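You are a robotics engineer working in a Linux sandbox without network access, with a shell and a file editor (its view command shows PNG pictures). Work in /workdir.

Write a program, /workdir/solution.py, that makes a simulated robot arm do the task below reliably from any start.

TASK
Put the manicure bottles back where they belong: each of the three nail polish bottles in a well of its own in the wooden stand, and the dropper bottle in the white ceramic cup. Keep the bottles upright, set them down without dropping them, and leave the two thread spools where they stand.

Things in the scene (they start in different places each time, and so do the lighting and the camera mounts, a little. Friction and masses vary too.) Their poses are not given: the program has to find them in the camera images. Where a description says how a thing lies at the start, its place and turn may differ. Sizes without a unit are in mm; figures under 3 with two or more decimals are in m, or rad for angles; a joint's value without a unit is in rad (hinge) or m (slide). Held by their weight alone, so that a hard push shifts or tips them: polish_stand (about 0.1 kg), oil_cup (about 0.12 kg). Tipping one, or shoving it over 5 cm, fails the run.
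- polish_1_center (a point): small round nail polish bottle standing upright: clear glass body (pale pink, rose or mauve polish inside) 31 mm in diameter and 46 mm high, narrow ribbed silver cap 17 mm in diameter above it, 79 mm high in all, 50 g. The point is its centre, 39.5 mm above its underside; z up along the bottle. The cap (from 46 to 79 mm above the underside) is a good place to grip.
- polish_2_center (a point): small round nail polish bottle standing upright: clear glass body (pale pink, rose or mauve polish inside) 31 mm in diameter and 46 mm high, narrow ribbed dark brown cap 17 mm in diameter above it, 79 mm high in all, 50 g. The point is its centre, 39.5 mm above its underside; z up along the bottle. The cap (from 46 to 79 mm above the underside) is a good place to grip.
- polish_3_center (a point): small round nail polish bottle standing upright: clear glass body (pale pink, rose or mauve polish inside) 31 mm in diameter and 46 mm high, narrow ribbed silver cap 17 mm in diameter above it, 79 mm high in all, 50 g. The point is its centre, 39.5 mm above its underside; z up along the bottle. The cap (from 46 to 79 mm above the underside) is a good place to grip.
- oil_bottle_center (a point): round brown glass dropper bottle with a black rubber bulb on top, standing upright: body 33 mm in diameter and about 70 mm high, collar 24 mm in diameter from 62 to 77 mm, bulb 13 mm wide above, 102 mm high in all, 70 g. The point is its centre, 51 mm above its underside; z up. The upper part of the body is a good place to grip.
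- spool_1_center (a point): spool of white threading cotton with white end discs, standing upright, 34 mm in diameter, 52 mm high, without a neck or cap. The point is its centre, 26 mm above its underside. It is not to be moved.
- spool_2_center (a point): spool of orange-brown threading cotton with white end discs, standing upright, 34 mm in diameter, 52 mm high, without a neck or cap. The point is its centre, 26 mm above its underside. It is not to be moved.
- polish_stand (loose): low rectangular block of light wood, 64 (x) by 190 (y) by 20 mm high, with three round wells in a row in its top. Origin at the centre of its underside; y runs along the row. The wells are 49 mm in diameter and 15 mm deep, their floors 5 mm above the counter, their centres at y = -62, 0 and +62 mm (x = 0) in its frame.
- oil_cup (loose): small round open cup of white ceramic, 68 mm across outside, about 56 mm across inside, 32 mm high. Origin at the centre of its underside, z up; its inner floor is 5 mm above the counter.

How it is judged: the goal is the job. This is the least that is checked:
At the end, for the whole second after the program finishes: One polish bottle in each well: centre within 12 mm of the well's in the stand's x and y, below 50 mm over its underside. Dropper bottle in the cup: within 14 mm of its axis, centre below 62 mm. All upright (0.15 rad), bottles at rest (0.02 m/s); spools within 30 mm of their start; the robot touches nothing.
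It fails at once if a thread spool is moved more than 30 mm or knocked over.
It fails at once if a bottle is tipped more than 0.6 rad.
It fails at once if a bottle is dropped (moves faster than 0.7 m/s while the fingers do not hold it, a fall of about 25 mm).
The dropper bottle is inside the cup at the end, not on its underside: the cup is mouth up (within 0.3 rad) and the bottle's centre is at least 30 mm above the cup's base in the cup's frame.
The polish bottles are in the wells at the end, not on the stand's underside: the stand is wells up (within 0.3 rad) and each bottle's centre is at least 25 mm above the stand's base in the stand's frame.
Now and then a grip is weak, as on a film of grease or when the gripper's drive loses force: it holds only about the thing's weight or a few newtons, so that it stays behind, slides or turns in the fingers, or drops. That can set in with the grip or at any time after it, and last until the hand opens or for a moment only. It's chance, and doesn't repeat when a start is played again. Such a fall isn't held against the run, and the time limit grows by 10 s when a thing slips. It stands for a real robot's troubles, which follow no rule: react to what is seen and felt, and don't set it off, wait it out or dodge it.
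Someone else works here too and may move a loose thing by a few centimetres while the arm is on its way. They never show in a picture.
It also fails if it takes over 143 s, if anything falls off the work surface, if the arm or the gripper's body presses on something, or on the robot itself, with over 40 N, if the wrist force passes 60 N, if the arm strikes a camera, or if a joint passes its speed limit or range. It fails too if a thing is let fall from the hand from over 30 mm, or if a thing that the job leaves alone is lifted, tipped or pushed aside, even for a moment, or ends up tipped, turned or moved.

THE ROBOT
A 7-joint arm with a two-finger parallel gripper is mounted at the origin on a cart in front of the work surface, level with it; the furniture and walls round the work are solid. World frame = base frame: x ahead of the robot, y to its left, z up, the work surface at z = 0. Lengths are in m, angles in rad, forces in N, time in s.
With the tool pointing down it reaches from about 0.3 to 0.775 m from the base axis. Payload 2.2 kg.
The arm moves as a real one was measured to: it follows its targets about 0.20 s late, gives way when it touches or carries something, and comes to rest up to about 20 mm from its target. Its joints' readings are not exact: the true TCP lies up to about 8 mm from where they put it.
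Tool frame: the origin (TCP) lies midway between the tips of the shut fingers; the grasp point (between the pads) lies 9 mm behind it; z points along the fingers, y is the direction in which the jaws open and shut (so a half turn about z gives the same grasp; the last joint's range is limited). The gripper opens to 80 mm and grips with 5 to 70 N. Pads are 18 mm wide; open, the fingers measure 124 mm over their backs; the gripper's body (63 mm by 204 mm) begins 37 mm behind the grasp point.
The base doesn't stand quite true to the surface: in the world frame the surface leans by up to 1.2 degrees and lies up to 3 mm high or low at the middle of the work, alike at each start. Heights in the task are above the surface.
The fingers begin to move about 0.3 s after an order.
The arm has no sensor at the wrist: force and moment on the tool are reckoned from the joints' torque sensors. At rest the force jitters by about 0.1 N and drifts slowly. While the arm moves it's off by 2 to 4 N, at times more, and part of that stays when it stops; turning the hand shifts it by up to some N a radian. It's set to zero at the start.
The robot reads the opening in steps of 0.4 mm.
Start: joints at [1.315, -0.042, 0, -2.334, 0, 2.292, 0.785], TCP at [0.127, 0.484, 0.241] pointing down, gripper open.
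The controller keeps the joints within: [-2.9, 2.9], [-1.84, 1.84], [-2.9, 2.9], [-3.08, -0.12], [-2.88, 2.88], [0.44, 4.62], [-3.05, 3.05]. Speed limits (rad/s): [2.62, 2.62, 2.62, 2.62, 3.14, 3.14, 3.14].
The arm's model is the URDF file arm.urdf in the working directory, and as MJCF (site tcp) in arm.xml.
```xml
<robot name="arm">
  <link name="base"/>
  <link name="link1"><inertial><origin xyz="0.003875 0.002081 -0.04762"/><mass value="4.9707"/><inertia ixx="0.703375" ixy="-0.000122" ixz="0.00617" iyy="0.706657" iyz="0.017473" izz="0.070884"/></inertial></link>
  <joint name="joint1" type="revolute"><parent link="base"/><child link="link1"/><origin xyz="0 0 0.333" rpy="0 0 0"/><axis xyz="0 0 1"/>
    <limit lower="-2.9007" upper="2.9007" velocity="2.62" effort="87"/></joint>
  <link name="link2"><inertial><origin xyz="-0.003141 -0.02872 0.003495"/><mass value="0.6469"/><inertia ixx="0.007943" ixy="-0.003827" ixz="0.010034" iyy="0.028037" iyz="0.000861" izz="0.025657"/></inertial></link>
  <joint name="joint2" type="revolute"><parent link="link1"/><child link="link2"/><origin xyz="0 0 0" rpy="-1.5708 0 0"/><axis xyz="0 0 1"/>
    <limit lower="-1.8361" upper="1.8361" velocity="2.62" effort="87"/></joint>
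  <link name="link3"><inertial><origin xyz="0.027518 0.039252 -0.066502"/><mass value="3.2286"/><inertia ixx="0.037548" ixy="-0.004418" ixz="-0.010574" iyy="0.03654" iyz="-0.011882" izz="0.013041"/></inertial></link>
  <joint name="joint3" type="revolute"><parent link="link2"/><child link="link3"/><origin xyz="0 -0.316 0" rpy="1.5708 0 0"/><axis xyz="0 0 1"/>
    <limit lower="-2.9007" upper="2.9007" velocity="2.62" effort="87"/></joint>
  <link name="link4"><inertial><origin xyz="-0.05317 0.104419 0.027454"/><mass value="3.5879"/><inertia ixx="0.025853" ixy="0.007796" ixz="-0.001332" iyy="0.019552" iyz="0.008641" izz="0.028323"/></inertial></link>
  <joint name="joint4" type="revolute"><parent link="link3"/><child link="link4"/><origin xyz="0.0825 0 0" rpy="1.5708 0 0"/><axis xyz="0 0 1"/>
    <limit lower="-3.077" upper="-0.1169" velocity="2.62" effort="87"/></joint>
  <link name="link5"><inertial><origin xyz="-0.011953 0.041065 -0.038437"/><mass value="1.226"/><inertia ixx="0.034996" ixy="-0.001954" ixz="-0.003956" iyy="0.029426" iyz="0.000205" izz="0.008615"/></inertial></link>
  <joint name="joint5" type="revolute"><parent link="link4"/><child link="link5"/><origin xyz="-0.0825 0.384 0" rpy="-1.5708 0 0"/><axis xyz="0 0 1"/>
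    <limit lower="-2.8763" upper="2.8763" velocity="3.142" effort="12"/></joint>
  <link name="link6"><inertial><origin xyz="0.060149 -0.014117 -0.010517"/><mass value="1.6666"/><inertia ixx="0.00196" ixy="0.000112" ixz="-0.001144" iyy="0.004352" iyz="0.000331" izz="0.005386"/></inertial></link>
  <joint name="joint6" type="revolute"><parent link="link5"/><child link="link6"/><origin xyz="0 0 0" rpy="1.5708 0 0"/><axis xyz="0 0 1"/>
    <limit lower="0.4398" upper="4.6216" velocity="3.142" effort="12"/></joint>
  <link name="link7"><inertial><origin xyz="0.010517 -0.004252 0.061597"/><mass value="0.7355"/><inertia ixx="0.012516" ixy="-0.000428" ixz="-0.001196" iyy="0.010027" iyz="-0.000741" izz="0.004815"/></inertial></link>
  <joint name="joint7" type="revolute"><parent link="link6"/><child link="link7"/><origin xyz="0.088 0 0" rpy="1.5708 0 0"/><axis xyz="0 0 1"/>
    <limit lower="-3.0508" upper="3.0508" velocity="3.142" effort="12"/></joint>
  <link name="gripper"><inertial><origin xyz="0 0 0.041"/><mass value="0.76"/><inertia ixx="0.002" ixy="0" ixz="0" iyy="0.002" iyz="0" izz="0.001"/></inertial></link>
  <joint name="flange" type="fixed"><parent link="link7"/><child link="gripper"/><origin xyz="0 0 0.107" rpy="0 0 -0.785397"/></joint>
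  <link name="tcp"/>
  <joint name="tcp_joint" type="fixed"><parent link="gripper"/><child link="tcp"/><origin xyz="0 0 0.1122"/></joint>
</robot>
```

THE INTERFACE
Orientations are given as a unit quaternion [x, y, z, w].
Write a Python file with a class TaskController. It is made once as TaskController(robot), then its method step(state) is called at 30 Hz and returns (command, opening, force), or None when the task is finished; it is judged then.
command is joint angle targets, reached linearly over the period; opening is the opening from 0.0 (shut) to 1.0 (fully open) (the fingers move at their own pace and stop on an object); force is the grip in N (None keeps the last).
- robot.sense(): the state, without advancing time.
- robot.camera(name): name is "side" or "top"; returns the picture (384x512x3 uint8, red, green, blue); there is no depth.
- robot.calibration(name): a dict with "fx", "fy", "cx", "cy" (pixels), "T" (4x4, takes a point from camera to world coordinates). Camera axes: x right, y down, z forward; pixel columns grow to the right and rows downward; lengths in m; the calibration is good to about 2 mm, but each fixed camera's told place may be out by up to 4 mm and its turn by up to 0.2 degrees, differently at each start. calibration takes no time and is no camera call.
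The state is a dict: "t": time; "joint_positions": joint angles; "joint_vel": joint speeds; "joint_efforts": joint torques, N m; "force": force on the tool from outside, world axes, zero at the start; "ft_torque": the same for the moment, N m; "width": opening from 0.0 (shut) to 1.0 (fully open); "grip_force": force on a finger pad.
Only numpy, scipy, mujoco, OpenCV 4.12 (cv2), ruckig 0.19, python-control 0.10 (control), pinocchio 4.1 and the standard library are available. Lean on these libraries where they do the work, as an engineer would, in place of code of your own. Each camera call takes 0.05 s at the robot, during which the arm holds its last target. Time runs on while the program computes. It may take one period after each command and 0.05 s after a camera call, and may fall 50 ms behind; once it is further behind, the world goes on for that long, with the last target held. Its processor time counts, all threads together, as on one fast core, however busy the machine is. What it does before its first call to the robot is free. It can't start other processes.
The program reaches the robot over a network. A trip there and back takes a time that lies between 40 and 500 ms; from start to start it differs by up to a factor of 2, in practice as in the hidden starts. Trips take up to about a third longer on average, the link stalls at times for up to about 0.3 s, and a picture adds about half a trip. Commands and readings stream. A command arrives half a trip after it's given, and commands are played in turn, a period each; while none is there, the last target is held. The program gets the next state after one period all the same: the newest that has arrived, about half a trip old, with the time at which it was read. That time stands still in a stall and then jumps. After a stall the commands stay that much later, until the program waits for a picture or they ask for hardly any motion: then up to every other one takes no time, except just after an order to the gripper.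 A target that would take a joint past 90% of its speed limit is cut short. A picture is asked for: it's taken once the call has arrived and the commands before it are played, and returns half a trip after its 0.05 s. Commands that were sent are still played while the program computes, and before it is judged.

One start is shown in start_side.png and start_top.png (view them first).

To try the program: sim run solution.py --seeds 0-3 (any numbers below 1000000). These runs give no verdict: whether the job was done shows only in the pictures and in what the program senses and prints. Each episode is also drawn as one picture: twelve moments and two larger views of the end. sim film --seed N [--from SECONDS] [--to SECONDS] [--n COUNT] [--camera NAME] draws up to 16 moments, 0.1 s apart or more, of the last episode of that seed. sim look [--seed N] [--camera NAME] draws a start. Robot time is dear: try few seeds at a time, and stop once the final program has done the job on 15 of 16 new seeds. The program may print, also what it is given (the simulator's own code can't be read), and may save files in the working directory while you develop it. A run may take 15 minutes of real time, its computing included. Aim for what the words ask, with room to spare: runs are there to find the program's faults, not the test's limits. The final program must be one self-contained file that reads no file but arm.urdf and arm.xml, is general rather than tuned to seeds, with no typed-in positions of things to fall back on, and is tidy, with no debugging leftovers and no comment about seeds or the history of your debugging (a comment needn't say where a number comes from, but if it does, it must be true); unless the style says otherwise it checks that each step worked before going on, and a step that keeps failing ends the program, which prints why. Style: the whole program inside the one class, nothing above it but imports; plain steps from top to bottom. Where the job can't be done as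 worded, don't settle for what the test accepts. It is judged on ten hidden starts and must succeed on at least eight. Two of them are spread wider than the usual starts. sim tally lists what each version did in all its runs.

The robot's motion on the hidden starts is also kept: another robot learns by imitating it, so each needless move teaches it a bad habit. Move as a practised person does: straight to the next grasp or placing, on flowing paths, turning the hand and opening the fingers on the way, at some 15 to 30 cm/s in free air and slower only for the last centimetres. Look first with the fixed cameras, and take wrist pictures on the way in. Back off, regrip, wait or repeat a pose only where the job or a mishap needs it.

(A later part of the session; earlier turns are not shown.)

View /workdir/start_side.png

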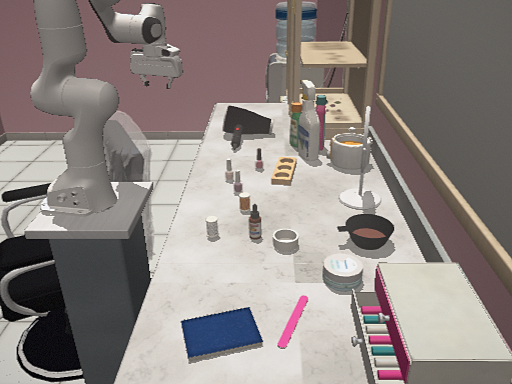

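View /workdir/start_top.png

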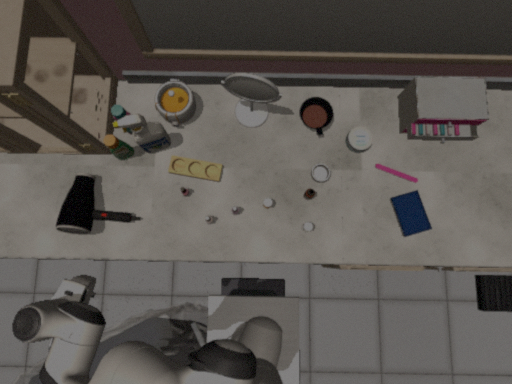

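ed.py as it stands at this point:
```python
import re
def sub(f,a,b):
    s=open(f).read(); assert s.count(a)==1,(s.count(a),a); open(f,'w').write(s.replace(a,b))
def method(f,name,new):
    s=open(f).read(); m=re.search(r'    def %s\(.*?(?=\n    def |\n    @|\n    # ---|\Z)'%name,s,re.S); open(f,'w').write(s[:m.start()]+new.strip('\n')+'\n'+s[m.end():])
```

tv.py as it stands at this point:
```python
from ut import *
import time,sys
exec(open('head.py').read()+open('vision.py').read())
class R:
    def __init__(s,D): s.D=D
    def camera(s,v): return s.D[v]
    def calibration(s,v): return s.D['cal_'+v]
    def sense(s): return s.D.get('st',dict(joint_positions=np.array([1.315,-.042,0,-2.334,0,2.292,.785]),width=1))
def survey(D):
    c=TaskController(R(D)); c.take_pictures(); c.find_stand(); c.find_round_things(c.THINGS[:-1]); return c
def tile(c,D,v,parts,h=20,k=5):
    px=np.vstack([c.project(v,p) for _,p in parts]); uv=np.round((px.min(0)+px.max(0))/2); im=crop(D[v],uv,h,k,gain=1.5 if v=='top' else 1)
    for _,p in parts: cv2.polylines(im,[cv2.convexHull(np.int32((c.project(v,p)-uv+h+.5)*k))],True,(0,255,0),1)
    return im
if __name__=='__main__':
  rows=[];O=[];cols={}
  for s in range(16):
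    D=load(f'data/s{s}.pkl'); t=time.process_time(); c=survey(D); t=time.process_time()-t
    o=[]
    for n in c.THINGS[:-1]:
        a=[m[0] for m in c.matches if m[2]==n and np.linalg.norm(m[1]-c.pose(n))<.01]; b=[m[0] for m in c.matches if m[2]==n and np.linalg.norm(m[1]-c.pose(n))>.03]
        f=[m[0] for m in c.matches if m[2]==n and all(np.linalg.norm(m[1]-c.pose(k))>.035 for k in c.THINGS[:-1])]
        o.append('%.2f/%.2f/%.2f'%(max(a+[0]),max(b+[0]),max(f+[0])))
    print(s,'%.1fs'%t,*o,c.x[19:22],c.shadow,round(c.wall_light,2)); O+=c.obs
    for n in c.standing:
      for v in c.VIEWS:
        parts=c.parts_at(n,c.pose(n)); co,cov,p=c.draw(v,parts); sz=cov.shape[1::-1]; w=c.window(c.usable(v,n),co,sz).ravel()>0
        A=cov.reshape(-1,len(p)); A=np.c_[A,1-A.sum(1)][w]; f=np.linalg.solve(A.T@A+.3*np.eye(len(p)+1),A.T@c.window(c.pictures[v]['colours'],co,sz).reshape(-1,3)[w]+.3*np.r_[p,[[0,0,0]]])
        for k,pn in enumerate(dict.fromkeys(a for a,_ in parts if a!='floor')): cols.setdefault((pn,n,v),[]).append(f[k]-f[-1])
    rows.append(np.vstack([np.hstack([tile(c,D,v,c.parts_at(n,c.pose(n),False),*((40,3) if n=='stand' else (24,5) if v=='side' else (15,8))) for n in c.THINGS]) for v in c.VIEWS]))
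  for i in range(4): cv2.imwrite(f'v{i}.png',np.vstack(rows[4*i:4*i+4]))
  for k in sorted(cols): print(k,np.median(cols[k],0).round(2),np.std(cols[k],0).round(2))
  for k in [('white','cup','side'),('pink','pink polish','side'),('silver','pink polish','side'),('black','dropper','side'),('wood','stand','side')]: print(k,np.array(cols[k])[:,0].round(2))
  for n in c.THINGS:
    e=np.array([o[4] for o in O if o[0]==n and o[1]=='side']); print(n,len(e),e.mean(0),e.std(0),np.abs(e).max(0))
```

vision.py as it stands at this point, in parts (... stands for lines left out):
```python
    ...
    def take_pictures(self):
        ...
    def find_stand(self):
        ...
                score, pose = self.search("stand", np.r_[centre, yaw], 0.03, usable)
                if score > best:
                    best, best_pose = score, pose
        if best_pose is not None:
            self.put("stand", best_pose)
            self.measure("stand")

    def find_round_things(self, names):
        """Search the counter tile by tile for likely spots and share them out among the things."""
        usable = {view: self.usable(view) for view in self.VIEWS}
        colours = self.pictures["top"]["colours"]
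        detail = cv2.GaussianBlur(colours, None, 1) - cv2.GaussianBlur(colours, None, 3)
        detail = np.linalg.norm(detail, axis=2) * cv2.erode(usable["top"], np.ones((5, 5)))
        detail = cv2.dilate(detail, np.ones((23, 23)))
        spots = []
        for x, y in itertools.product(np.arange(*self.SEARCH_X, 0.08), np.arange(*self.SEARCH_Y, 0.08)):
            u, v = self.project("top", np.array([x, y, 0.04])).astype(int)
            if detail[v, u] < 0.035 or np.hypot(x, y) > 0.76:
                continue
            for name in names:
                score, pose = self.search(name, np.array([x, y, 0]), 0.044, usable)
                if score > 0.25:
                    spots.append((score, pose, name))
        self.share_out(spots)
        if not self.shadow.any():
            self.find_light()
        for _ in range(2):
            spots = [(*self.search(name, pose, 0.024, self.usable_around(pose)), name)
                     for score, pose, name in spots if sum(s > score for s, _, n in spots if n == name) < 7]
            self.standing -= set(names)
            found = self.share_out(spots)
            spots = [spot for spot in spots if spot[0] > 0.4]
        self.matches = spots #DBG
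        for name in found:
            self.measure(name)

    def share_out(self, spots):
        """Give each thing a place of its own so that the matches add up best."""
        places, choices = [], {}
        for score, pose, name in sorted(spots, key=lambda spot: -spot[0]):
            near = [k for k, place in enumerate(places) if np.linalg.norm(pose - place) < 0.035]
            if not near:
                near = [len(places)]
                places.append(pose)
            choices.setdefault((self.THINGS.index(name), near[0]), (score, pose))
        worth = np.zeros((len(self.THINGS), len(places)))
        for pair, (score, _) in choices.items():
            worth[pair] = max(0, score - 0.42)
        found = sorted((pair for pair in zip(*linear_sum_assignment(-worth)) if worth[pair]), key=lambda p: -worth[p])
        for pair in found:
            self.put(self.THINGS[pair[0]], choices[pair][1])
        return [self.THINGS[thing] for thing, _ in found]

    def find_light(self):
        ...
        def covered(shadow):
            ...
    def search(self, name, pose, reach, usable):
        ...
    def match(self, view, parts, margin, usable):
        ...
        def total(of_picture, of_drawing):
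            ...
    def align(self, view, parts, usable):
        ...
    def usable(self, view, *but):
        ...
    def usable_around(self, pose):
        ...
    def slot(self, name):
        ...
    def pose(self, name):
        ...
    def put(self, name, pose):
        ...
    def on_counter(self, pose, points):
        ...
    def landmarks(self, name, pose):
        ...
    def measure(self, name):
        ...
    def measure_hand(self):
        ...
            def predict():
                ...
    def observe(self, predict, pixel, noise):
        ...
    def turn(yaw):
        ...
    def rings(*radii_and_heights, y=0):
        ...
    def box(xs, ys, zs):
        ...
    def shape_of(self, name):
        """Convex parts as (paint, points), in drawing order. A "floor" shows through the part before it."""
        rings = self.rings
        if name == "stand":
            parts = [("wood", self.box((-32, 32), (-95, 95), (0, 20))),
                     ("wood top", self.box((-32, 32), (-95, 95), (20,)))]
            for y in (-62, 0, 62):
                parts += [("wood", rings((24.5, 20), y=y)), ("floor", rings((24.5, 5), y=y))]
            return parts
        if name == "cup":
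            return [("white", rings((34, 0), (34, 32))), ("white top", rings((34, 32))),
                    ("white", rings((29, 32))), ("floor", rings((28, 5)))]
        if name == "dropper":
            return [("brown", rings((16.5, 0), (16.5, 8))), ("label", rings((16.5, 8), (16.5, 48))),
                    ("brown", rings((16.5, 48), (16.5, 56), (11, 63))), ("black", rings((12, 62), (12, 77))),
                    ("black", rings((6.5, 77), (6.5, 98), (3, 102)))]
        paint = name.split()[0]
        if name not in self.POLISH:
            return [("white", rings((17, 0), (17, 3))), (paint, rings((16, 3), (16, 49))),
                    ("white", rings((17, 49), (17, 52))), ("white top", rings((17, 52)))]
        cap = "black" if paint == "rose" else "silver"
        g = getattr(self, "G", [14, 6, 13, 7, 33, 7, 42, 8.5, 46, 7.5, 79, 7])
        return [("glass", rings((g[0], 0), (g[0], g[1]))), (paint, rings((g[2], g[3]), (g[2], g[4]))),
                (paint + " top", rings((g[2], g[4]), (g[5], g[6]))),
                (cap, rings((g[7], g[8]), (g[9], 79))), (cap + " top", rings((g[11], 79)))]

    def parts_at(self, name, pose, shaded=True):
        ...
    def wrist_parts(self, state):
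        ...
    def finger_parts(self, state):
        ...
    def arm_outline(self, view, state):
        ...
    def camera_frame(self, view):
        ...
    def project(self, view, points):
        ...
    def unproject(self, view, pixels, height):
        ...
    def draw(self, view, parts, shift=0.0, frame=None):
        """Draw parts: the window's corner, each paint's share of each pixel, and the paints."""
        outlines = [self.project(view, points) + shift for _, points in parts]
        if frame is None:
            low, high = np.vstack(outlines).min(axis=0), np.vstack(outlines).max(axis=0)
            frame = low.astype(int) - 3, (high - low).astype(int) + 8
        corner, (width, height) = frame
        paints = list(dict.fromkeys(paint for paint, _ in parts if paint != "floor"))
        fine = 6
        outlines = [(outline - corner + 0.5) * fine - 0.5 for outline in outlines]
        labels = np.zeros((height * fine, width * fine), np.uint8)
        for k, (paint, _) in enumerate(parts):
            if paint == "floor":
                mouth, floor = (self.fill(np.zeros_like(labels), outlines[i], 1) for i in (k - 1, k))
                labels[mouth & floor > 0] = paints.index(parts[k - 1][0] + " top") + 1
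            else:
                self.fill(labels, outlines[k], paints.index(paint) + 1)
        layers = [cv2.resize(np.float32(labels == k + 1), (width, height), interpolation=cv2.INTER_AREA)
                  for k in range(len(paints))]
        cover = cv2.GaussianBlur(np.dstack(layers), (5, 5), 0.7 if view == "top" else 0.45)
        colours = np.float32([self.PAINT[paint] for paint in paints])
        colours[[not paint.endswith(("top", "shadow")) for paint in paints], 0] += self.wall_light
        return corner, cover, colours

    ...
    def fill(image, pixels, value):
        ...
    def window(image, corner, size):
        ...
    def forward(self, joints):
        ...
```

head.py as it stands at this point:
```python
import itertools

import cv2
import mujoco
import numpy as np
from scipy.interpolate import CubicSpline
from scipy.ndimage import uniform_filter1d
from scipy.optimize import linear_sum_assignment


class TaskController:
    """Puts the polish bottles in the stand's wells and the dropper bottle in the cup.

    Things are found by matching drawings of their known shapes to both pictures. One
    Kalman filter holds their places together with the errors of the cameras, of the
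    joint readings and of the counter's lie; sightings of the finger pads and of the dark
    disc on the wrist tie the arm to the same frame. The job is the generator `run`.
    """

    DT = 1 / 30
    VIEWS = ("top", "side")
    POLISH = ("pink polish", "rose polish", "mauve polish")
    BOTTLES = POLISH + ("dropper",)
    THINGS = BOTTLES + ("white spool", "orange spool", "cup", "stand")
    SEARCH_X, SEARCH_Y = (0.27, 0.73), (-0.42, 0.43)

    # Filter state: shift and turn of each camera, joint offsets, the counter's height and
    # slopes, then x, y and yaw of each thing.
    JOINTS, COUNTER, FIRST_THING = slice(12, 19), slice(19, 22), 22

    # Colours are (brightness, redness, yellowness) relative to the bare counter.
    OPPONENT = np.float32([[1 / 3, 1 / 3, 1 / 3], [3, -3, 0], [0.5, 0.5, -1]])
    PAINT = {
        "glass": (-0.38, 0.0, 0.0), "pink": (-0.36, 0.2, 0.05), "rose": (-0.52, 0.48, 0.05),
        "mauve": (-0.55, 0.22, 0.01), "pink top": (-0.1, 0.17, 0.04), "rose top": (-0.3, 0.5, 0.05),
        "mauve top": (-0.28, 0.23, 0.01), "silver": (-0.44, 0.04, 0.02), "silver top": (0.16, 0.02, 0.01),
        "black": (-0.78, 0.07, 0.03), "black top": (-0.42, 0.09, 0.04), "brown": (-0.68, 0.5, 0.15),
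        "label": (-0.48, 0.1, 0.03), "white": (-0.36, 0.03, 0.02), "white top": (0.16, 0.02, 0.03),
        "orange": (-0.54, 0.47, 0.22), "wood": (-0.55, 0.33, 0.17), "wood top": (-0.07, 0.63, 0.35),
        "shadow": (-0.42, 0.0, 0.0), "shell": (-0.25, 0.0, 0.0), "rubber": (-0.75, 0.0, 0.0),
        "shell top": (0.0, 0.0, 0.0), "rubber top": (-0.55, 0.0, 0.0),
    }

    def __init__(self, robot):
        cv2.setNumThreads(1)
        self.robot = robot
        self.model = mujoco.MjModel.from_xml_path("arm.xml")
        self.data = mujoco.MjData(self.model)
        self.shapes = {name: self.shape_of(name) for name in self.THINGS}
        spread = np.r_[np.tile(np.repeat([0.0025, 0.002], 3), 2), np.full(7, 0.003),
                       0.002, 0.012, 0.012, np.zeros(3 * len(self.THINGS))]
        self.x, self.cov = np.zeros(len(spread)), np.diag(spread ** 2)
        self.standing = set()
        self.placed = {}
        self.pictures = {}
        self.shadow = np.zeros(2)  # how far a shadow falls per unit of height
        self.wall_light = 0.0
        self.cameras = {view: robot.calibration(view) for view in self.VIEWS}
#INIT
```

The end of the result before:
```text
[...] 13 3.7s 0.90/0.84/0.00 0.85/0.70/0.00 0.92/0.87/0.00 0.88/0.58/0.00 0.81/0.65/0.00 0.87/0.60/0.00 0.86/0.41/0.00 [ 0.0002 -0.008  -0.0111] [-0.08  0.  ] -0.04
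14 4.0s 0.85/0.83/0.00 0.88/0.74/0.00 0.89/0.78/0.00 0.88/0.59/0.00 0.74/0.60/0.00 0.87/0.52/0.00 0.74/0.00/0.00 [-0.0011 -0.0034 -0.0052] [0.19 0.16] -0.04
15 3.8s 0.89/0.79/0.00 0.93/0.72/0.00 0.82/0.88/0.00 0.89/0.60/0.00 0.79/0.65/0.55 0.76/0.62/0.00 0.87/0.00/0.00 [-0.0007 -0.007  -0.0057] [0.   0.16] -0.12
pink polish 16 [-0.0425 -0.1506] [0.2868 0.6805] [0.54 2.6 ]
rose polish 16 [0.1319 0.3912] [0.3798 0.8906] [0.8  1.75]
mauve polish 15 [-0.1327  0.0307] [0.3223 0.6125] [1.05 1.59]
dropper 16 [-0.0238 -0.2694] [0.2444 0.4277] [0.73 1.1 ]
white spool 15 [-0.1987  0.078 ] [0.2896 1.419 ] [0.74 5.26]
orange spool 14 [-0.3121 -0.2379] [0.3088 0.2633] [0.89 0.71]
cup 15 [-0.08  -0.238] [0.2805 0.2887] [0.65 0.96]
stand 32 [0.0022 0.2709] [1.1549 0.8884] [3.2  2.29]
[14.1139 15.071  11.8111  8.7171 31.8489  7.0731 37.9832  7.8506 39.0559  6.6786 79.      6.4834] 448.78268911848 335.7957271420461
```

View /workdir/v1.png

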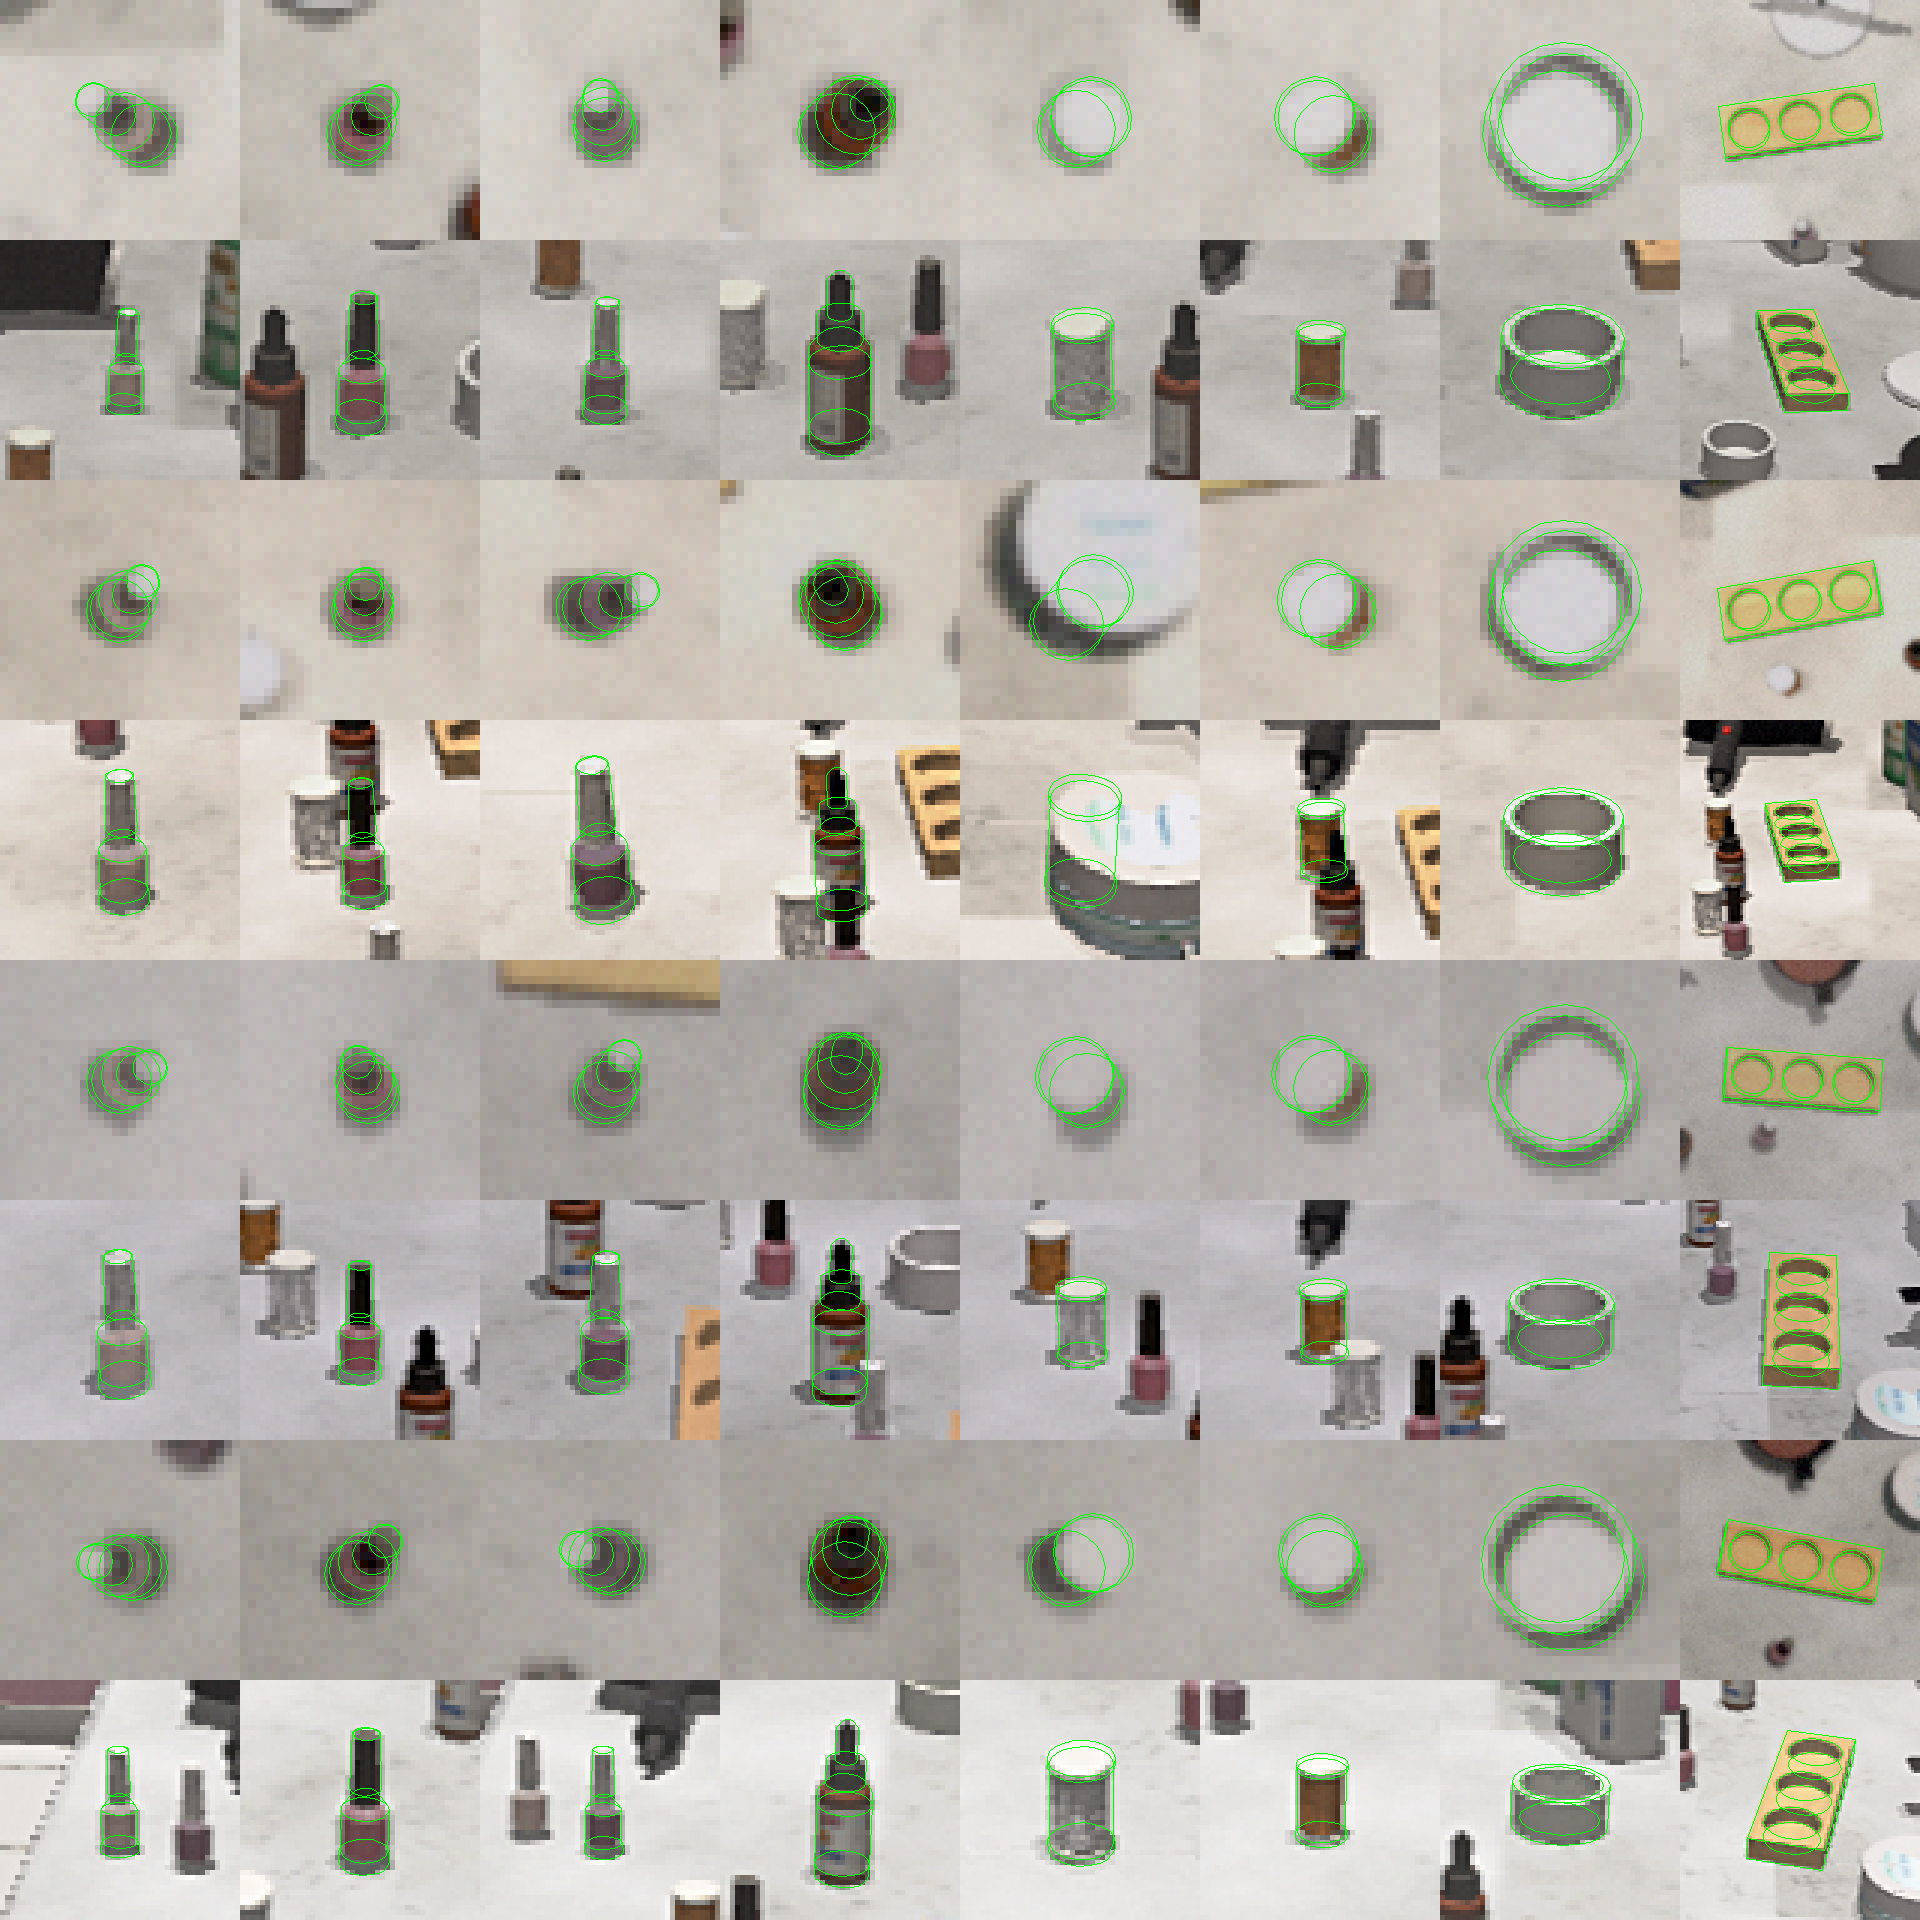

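```bash
cd /workdir; python - <<'E'
from ed import *
f='vision.py'
method(f,'find_round_things','''
    def find_round_things(self, names):
        """Try each thing on each blob of the top view, then again with both views and the light known."""
        usable, colours = self.usable("top"), self.pictures["top"]["colours"]
        detail = cv2.GaussianBlur(colours, None, 0.8) - cv2.GaussianBlur(colours, None, 3)
        detail = cv2.GaussianBlur(np.linalg.norm(detail, axis=2) * cv2.erode(usable, np.ones((5, 5))), None, 2.5)
        peaks = np.argwhere((detail == cv2.dilate(detail, np.ones((5, 5)))) & (detail > 0.02))
        spots = []
        for x, y, _ in self.unproject("top", peaks[:, ::-1], 0.03):
            if self.within_reach(x, y):
                spots += [(*self.search(name, np.array([x, y, 0]), 0.04 if name == "cup" else 0.026, {"top": usable}),
                           name) for name in names]
        self.share_out(spots)
        if not self.shadow.any():
            self.find_light()
        for keep in (9, 4):
            spots = [(*self.search(name, pose, 0.024, self.usable_around(pose)), name)
                     for score, pose, name in spots if sum(s > score for s, _, n in spots if n == name) < keep]
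            self.standing -= set(names)
            found = self.share_out(spots)
            if keep == 9: self.matches = spots #DBG
        for name in found:
            self.measure(name)

    def within_reach(self, x, y):
        return self.SEARCH_X[0] < x < self.SEARCH_X[1] and self.SEARCH_Y[0] < y < self.SEARCH_Y[1] and np.hypot(x, y) < 0.775
''')
sub(f,'''        g = getattr(self, "G", [14, 6, 13, 7, 33, 7, 42, 8.5, 46, 7.5, 79, 7])
        return [("glass", rings((g[0], 0), (g[0], g[1]))), (paint, rings((g[2], g[3]), (g[2], g[4]))),
                (paint + " top", rings((g[2], g[4]), (g[5], g[6]))),
                (cap, rings((g[7], g[8]), (g[9], 79))), (cap + " top", rings((g[11], 79)))]''','''        return [("glass", rings((14, 0), (14, 15))), (paint, rings((12, 9), (12, 32))),
                (paint + " top", rings((12, 32), (7, 38))), (cap, rings((8, 39), (7, 79))),
                (cap + " top", rings((6.5, 79)))]''')
sub(f,'''                labels[mouth & floor > 0]''','''                rim = parts[k - 1][1]
                sunlit = self.project(view, rim + (rim - parts[k][1])[:, 2:] * np.r_[self.shadow, -1]) + shift
                floor &= self.fill(np.zeros_like(labels), (sunlit - corner + 0.5) * fine - 0.5, 1)
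                labels[mouth & floor > 0]''')
sub(f,'score - 0.42','score - 0.35')
sub('head.py','(0.27, 0.73), (-0.42, 0.43)','(0.26, 0.74), (-0.45, 0.45)')
E
cat > th.py <<'E'
from tv import *
rows=[]
for s in (0,1):
    c=survey(load(f'data/s{s}.pkl')); c.light_background=cv2.erode(np.float32(c.pictures['side']['colours'][...,0]>-.5),np.ones((3,3))); log,pics=load(f'data/p{s}.pkl'); c.obs=[]; r=[]
    for P in pics:
        c.robot.D=P; c.take_pictures(); t=time.process_time(); c.measure_hand(); q=P['st']['joint_positions']
        print(c.obs,((c.forward(q+c.x[12:19])[0]-c.forward(q)[0])*1000).round(1)); c.obs=[]
        r.append(np.vstack([tile(c,P,'top',c.wrist_parts(P['st']),16,8),tile(c,P,'side',c.finger_parts(P['st']),16,8)]+[(P[v][...,::-1]*(1-.4*c.pictures[v]['arm'][...,None]*[1,1,0]))[y:y+256,110:366].astype(np.uint8) for v,y in(('top',120),('side',0))]))
    rows.append(np.hstack(r)); print(c.x[:22]*1000)
cv2.imwrite('a.png',np.vstack(rows))
E
export OMP_NUM_THREADS=1; python th.py >th.out & python tv.py | grep -v "^("; wait; cat th.out
```

View /workdir/a.png

```text
0 1.8s 0.74/0.87/0.40 0.89/0.77/0.39 0.91/0.70/0.42 0.80/0.59/0.46 0.86/0.69/0.33 0.86/0.67/0.33 0.89/0.47/0.34 [ 0.0001 -0.0068 -0.0072] [ 0.03 -0.13] -0.12
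1 2.5s 0.78/0.68/0.37 0.88/0.58/0.32 0.73/0.74/0.33 0.79/0.60/0.41 0.78/0.62/0.40 0.87/0.59/0.34 0.78/0.41/0.35 [-0.0011 -0.0043 -0.0084] [-0.08  0.13] 0.12
2 2.6s 0.76/0.83/0.37 0.89/0.78/0.42 0.89/0.72/0.48 0.85/0.60/0.49 0.38/0.67/0.36 0.82/0.61/0.24 0.85/0.50/0.50 [ 0.0005 -0.0044 -0.0089] [-0.03 -0.45] -0.04
3 2.4s 0.90/0.88/0.32 0.94/0.80/0.36 0.94/0.88/0.31 0.91/0.57/0.42 0.82/0.63/0.33 0.83/0.66/0.33 0.83/0.48/0.29 [-0.0005  0.0009 -0.0128] [-0.11  0.  ] -0.12
4 2.4s 0.85/0.87/0.33 0.95/0.81/0.38 0.94/0.83/0.36 0.91/0.61/0.48 0.81/0.69/0.52 0.89/0.55/0.37 0.85/0.40/0.32 [-0.0006 -0.0083 -0.0053] [-0.03 -0.11] -0.04
5 2.6s 0.89/0.86/0.35 0.93/0.82/0.38 0.92/0.88/0.37 0.85/0.65/0.45 0.00/0.57/0.36 0.80/0.52/0.36 0.71/0.35/0.21 [-0.0002 -0.0021 -0.0062] [-0.08 -0.08] -0.12
6 2.2s 0.89/0.85/0.31 0.92/0.78/0.38 0.90/0.86/0.30 0.87/0.61/0.44 0.83/0.64/0.31 0.89/0.58/0.24 0.86/0.42/0.31 [-0.0001 -0.0017 -0.0108] [-0.11  0.  ] -0.04
7 1.7s 0.92/0.89/0.30 0.96/0.80/0.38 0.95/0.92/0.29 0.90/0.63/0.48 0.90/0.76/0.52 0.88/0.69/0.39 0.89/0.36/0.34 [-0.0003 -0.0041 -0.0109] [-0.08 -0.08] -0.12
8 1.9s 0.87/0.82/0.31 0.93/0.73/0.38 0.89/0.87/0.33 0.89/0.62/0.46 0.67/0.60/0.44 0.82/0.51/0.30 0.60/0.42/0.24 [-0.0007 -0.0024 -0.01  ] [-0.08 -0.03] -0.04
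9 2.1s 0.93/0.86/0.32 0.93/0.82/0.38 0.92/0.88/0.35 0.89/0.62/0.48 0.87/0.73/0.52 0.90/0.62/0.39 0.86/0.39/0.32 [ 0.0002 -0.0078 -0.0081] [-0.19  0.  ] -0.04
10 2.4s 0.80/0.73/0.19 0.93/0.65/0.40 0.87/0.79/0.26 0.84/0.60/0.39 0.57/0.54/0.40 0.87/0.57/0.39 0.66/0.37/0.36 [ 0.0002 -0.0086 -0.0105] [0.11 0.05] 0.2
11 2.8s 0.85/0.76/0.32 0.86/0.76/0.30 0.83/0.79/0.32 0.82/0.59/0.36 0.00/0.60/0.57 0.88/0.65/0.44 0.43/0.37/0.37 [ 0.0001 -0.0001 -0.0083] [-0.5  -0.47] 0.12
12 1.5s 0.91/0.88/0.28 0.80/0.78/0.39 0.92/0.89/0.35 0.90/0.60/0.47 0.80/0.69/0.49 0.86/0.60/0.29 0.86/0.40/0.34 [-0.0006  0.0001 -0.0068] [-0.08  0.  ] -0.12
13 2.2s 0.89/0.85/0.31 0.87/0.73/0.35 0.92/0.86/0.29 0.88/0.57/0.40 0.82/0.66/0.33 0.87/0.61/0.30 0.86/0.39/0.29 [ 0.0003 -0.0082 -0.0115] [-0.03 -0.11] -0.04
14 2.4s 0.84/0.82/0.30 0.89/0.77/0.38 0.88/0.78/0.29 0.88/0.59/0.45 0.73/0.58/0.36 0.87/0.54/0.36 0.72/0.39/0.25 [-0.0011 -0.0015 -0.0068] [0.19 0.16] -0.04
15 2.4s 0.90/0.84/0.36 0.94/0.78/0.31 0.87/0.88/0.37 0.88/0.60/0.39 0.79/0.65/0.54 0.79/0.61/0.38 0.86/0.34/0.34 [-0.0006 -0.0043 -0.0084] [-0.03  0.13] -0.12
pink polish 16 [-0.095  -0.1206] [0.3576 0.2751] [1.07 0.63]
rose polish 15 [0.0427 0.0907] [0.4238 0.6805] [0.89 1.62]
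mauve polish 15 [-0.0713 -0.0107] [0.2358 0.5126] [0.4  1.57]
dropper 16 [-0.05   -0.1787] [0.2249 0.4456] [0.72 1.  ]
white spool 14 [-0.3171  0.2671] [0.6171 1.4456] [2.2  5.39]
orange spool 14 [-0.2657 -0.205 ] [0.297  0.2662] [0.89 0.71]
cup 15 [-0.1593 -0.1127] [0.2567 0.1787] [0.63 0.47]
stand 32 [0.0025 0.2713] [1.1557 0.8872] [3.22 2.28]
[('hand', 'top', 0.72, 1.0, array([ 1.36, -1.89]), 3.4)] [ 1.4 -1.6  0. ]
[('hand', 'top', 0.82, 1.0, array([ 0.16, -0.02]), 0.1), ('hand', 'side', 0.85, 0.53, array([-1.79, -0.51]), 2.0)] [ 0.7 -2.1 -0.2]
[('hand', 'top', 0.84, 1.0, array([-0.76,  0.1 ]), 2.1), ('hand', 'side', 0.74, 0.82, array([-1.15, -0.6 ]), 3.5)] [-1.3 -2.1 -1.2]
[('hand', 'top', 0.86, 1.0, array([ 0.21, -1.15]), 4.4), ('hand', 'side', 0.82, 1.0, array([-0.08, -0.64]), 1.3)] [-1.3  0.2 -0.9]
[('hand', 'top', 0.77, 1.0, array([-0.64, -0.52]), 4.3), ('hand', 'side', 0.73, 1.0, array([-0.41, -0.31]), 1.4)] [-1.6 -0.  -1.1]
[('hand', 'top', 0.84, 1.0, array([ 0.17, -0.35]), 1.0)] [-1.6 -0.1 -1.4]
[('hand', 'top', 0.83, 1.0, array([-0.59, -0.15]), 2.5), ('hand', 'side', 0.86, 0.53, array([-0.98, -0.08]), 0.6)] [-1.3 -0.8 -1.2]
[-4.714   1.2383  0.2789  0.4904 -0.7893  1.2414 -0.484  -0.7774 -1.0999 -0.2363  0.4133 -1.0993 -0.4481  1.4085 -0.2617 -0.6836  0.26   -4.1318  0.0479 -3.4149 -7.4138
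 -8.1776]
[('hand', 'top', 0.75, 1.0, array([-2.01, -0.31]), 2.8)] [-0.1  1.3  0.6]
[('hand', 'top', 0.84, 1.0, array([-0.01,  0.08]), 0.0), ('hand', 'side', 0.82, 0.54, array([-1.88, -0.01]), 2.0)] [-0.2  1.   0. ]
[('hand', 'top', 0.65, 1.0, array([-0.37,  1.5 ]), 9.4), ('hand', 'side', 0.81, 0.94, array([-0.84, -0.1 ]), 1.8)] [-1.2  0.2 -1.5]
[('hand', 'top', 0.79, 1.0, array([-0.09, -0.13]), 0.1), ('hand', 'side', 0.8, 1.0, array([-0.01, -0.56]), 1.1)] [-0.9  1.1 -1.3]
[('hand', 'top', 0.8, 1.0, array([-0.24,  0.  ]), 0.3), ('hand', 'side', 0.72, 1.0, array([-0.22, -0.19]), 0.5)] [-1.5  0.5 -1.2]
[('hand', 'top', 0.76, 1.0, array([-0.19,  0.23]), 0.6)] [-1.4  0.7 -1.5]
[('hand', 'top', 0.85, 1.0, array([0.27, 0.05]), 0.5), ('hand', 'side', 0.8, 0.53, array([-0.66,  0.  ]), 0.3)] [-1.6 -0.1 -1.4]
[  0.2132  -3.4991   0.6422  -1.7374  -2.1586   1.1774  -0.9157  -0.4661  -0.1243   0.718    0.247    1.0135   0.5172   1.5411   0.4952  -1.6472   0.3679  -2.0571
  -0.0306  -2.4328  -4.4696 -11.0737]
```

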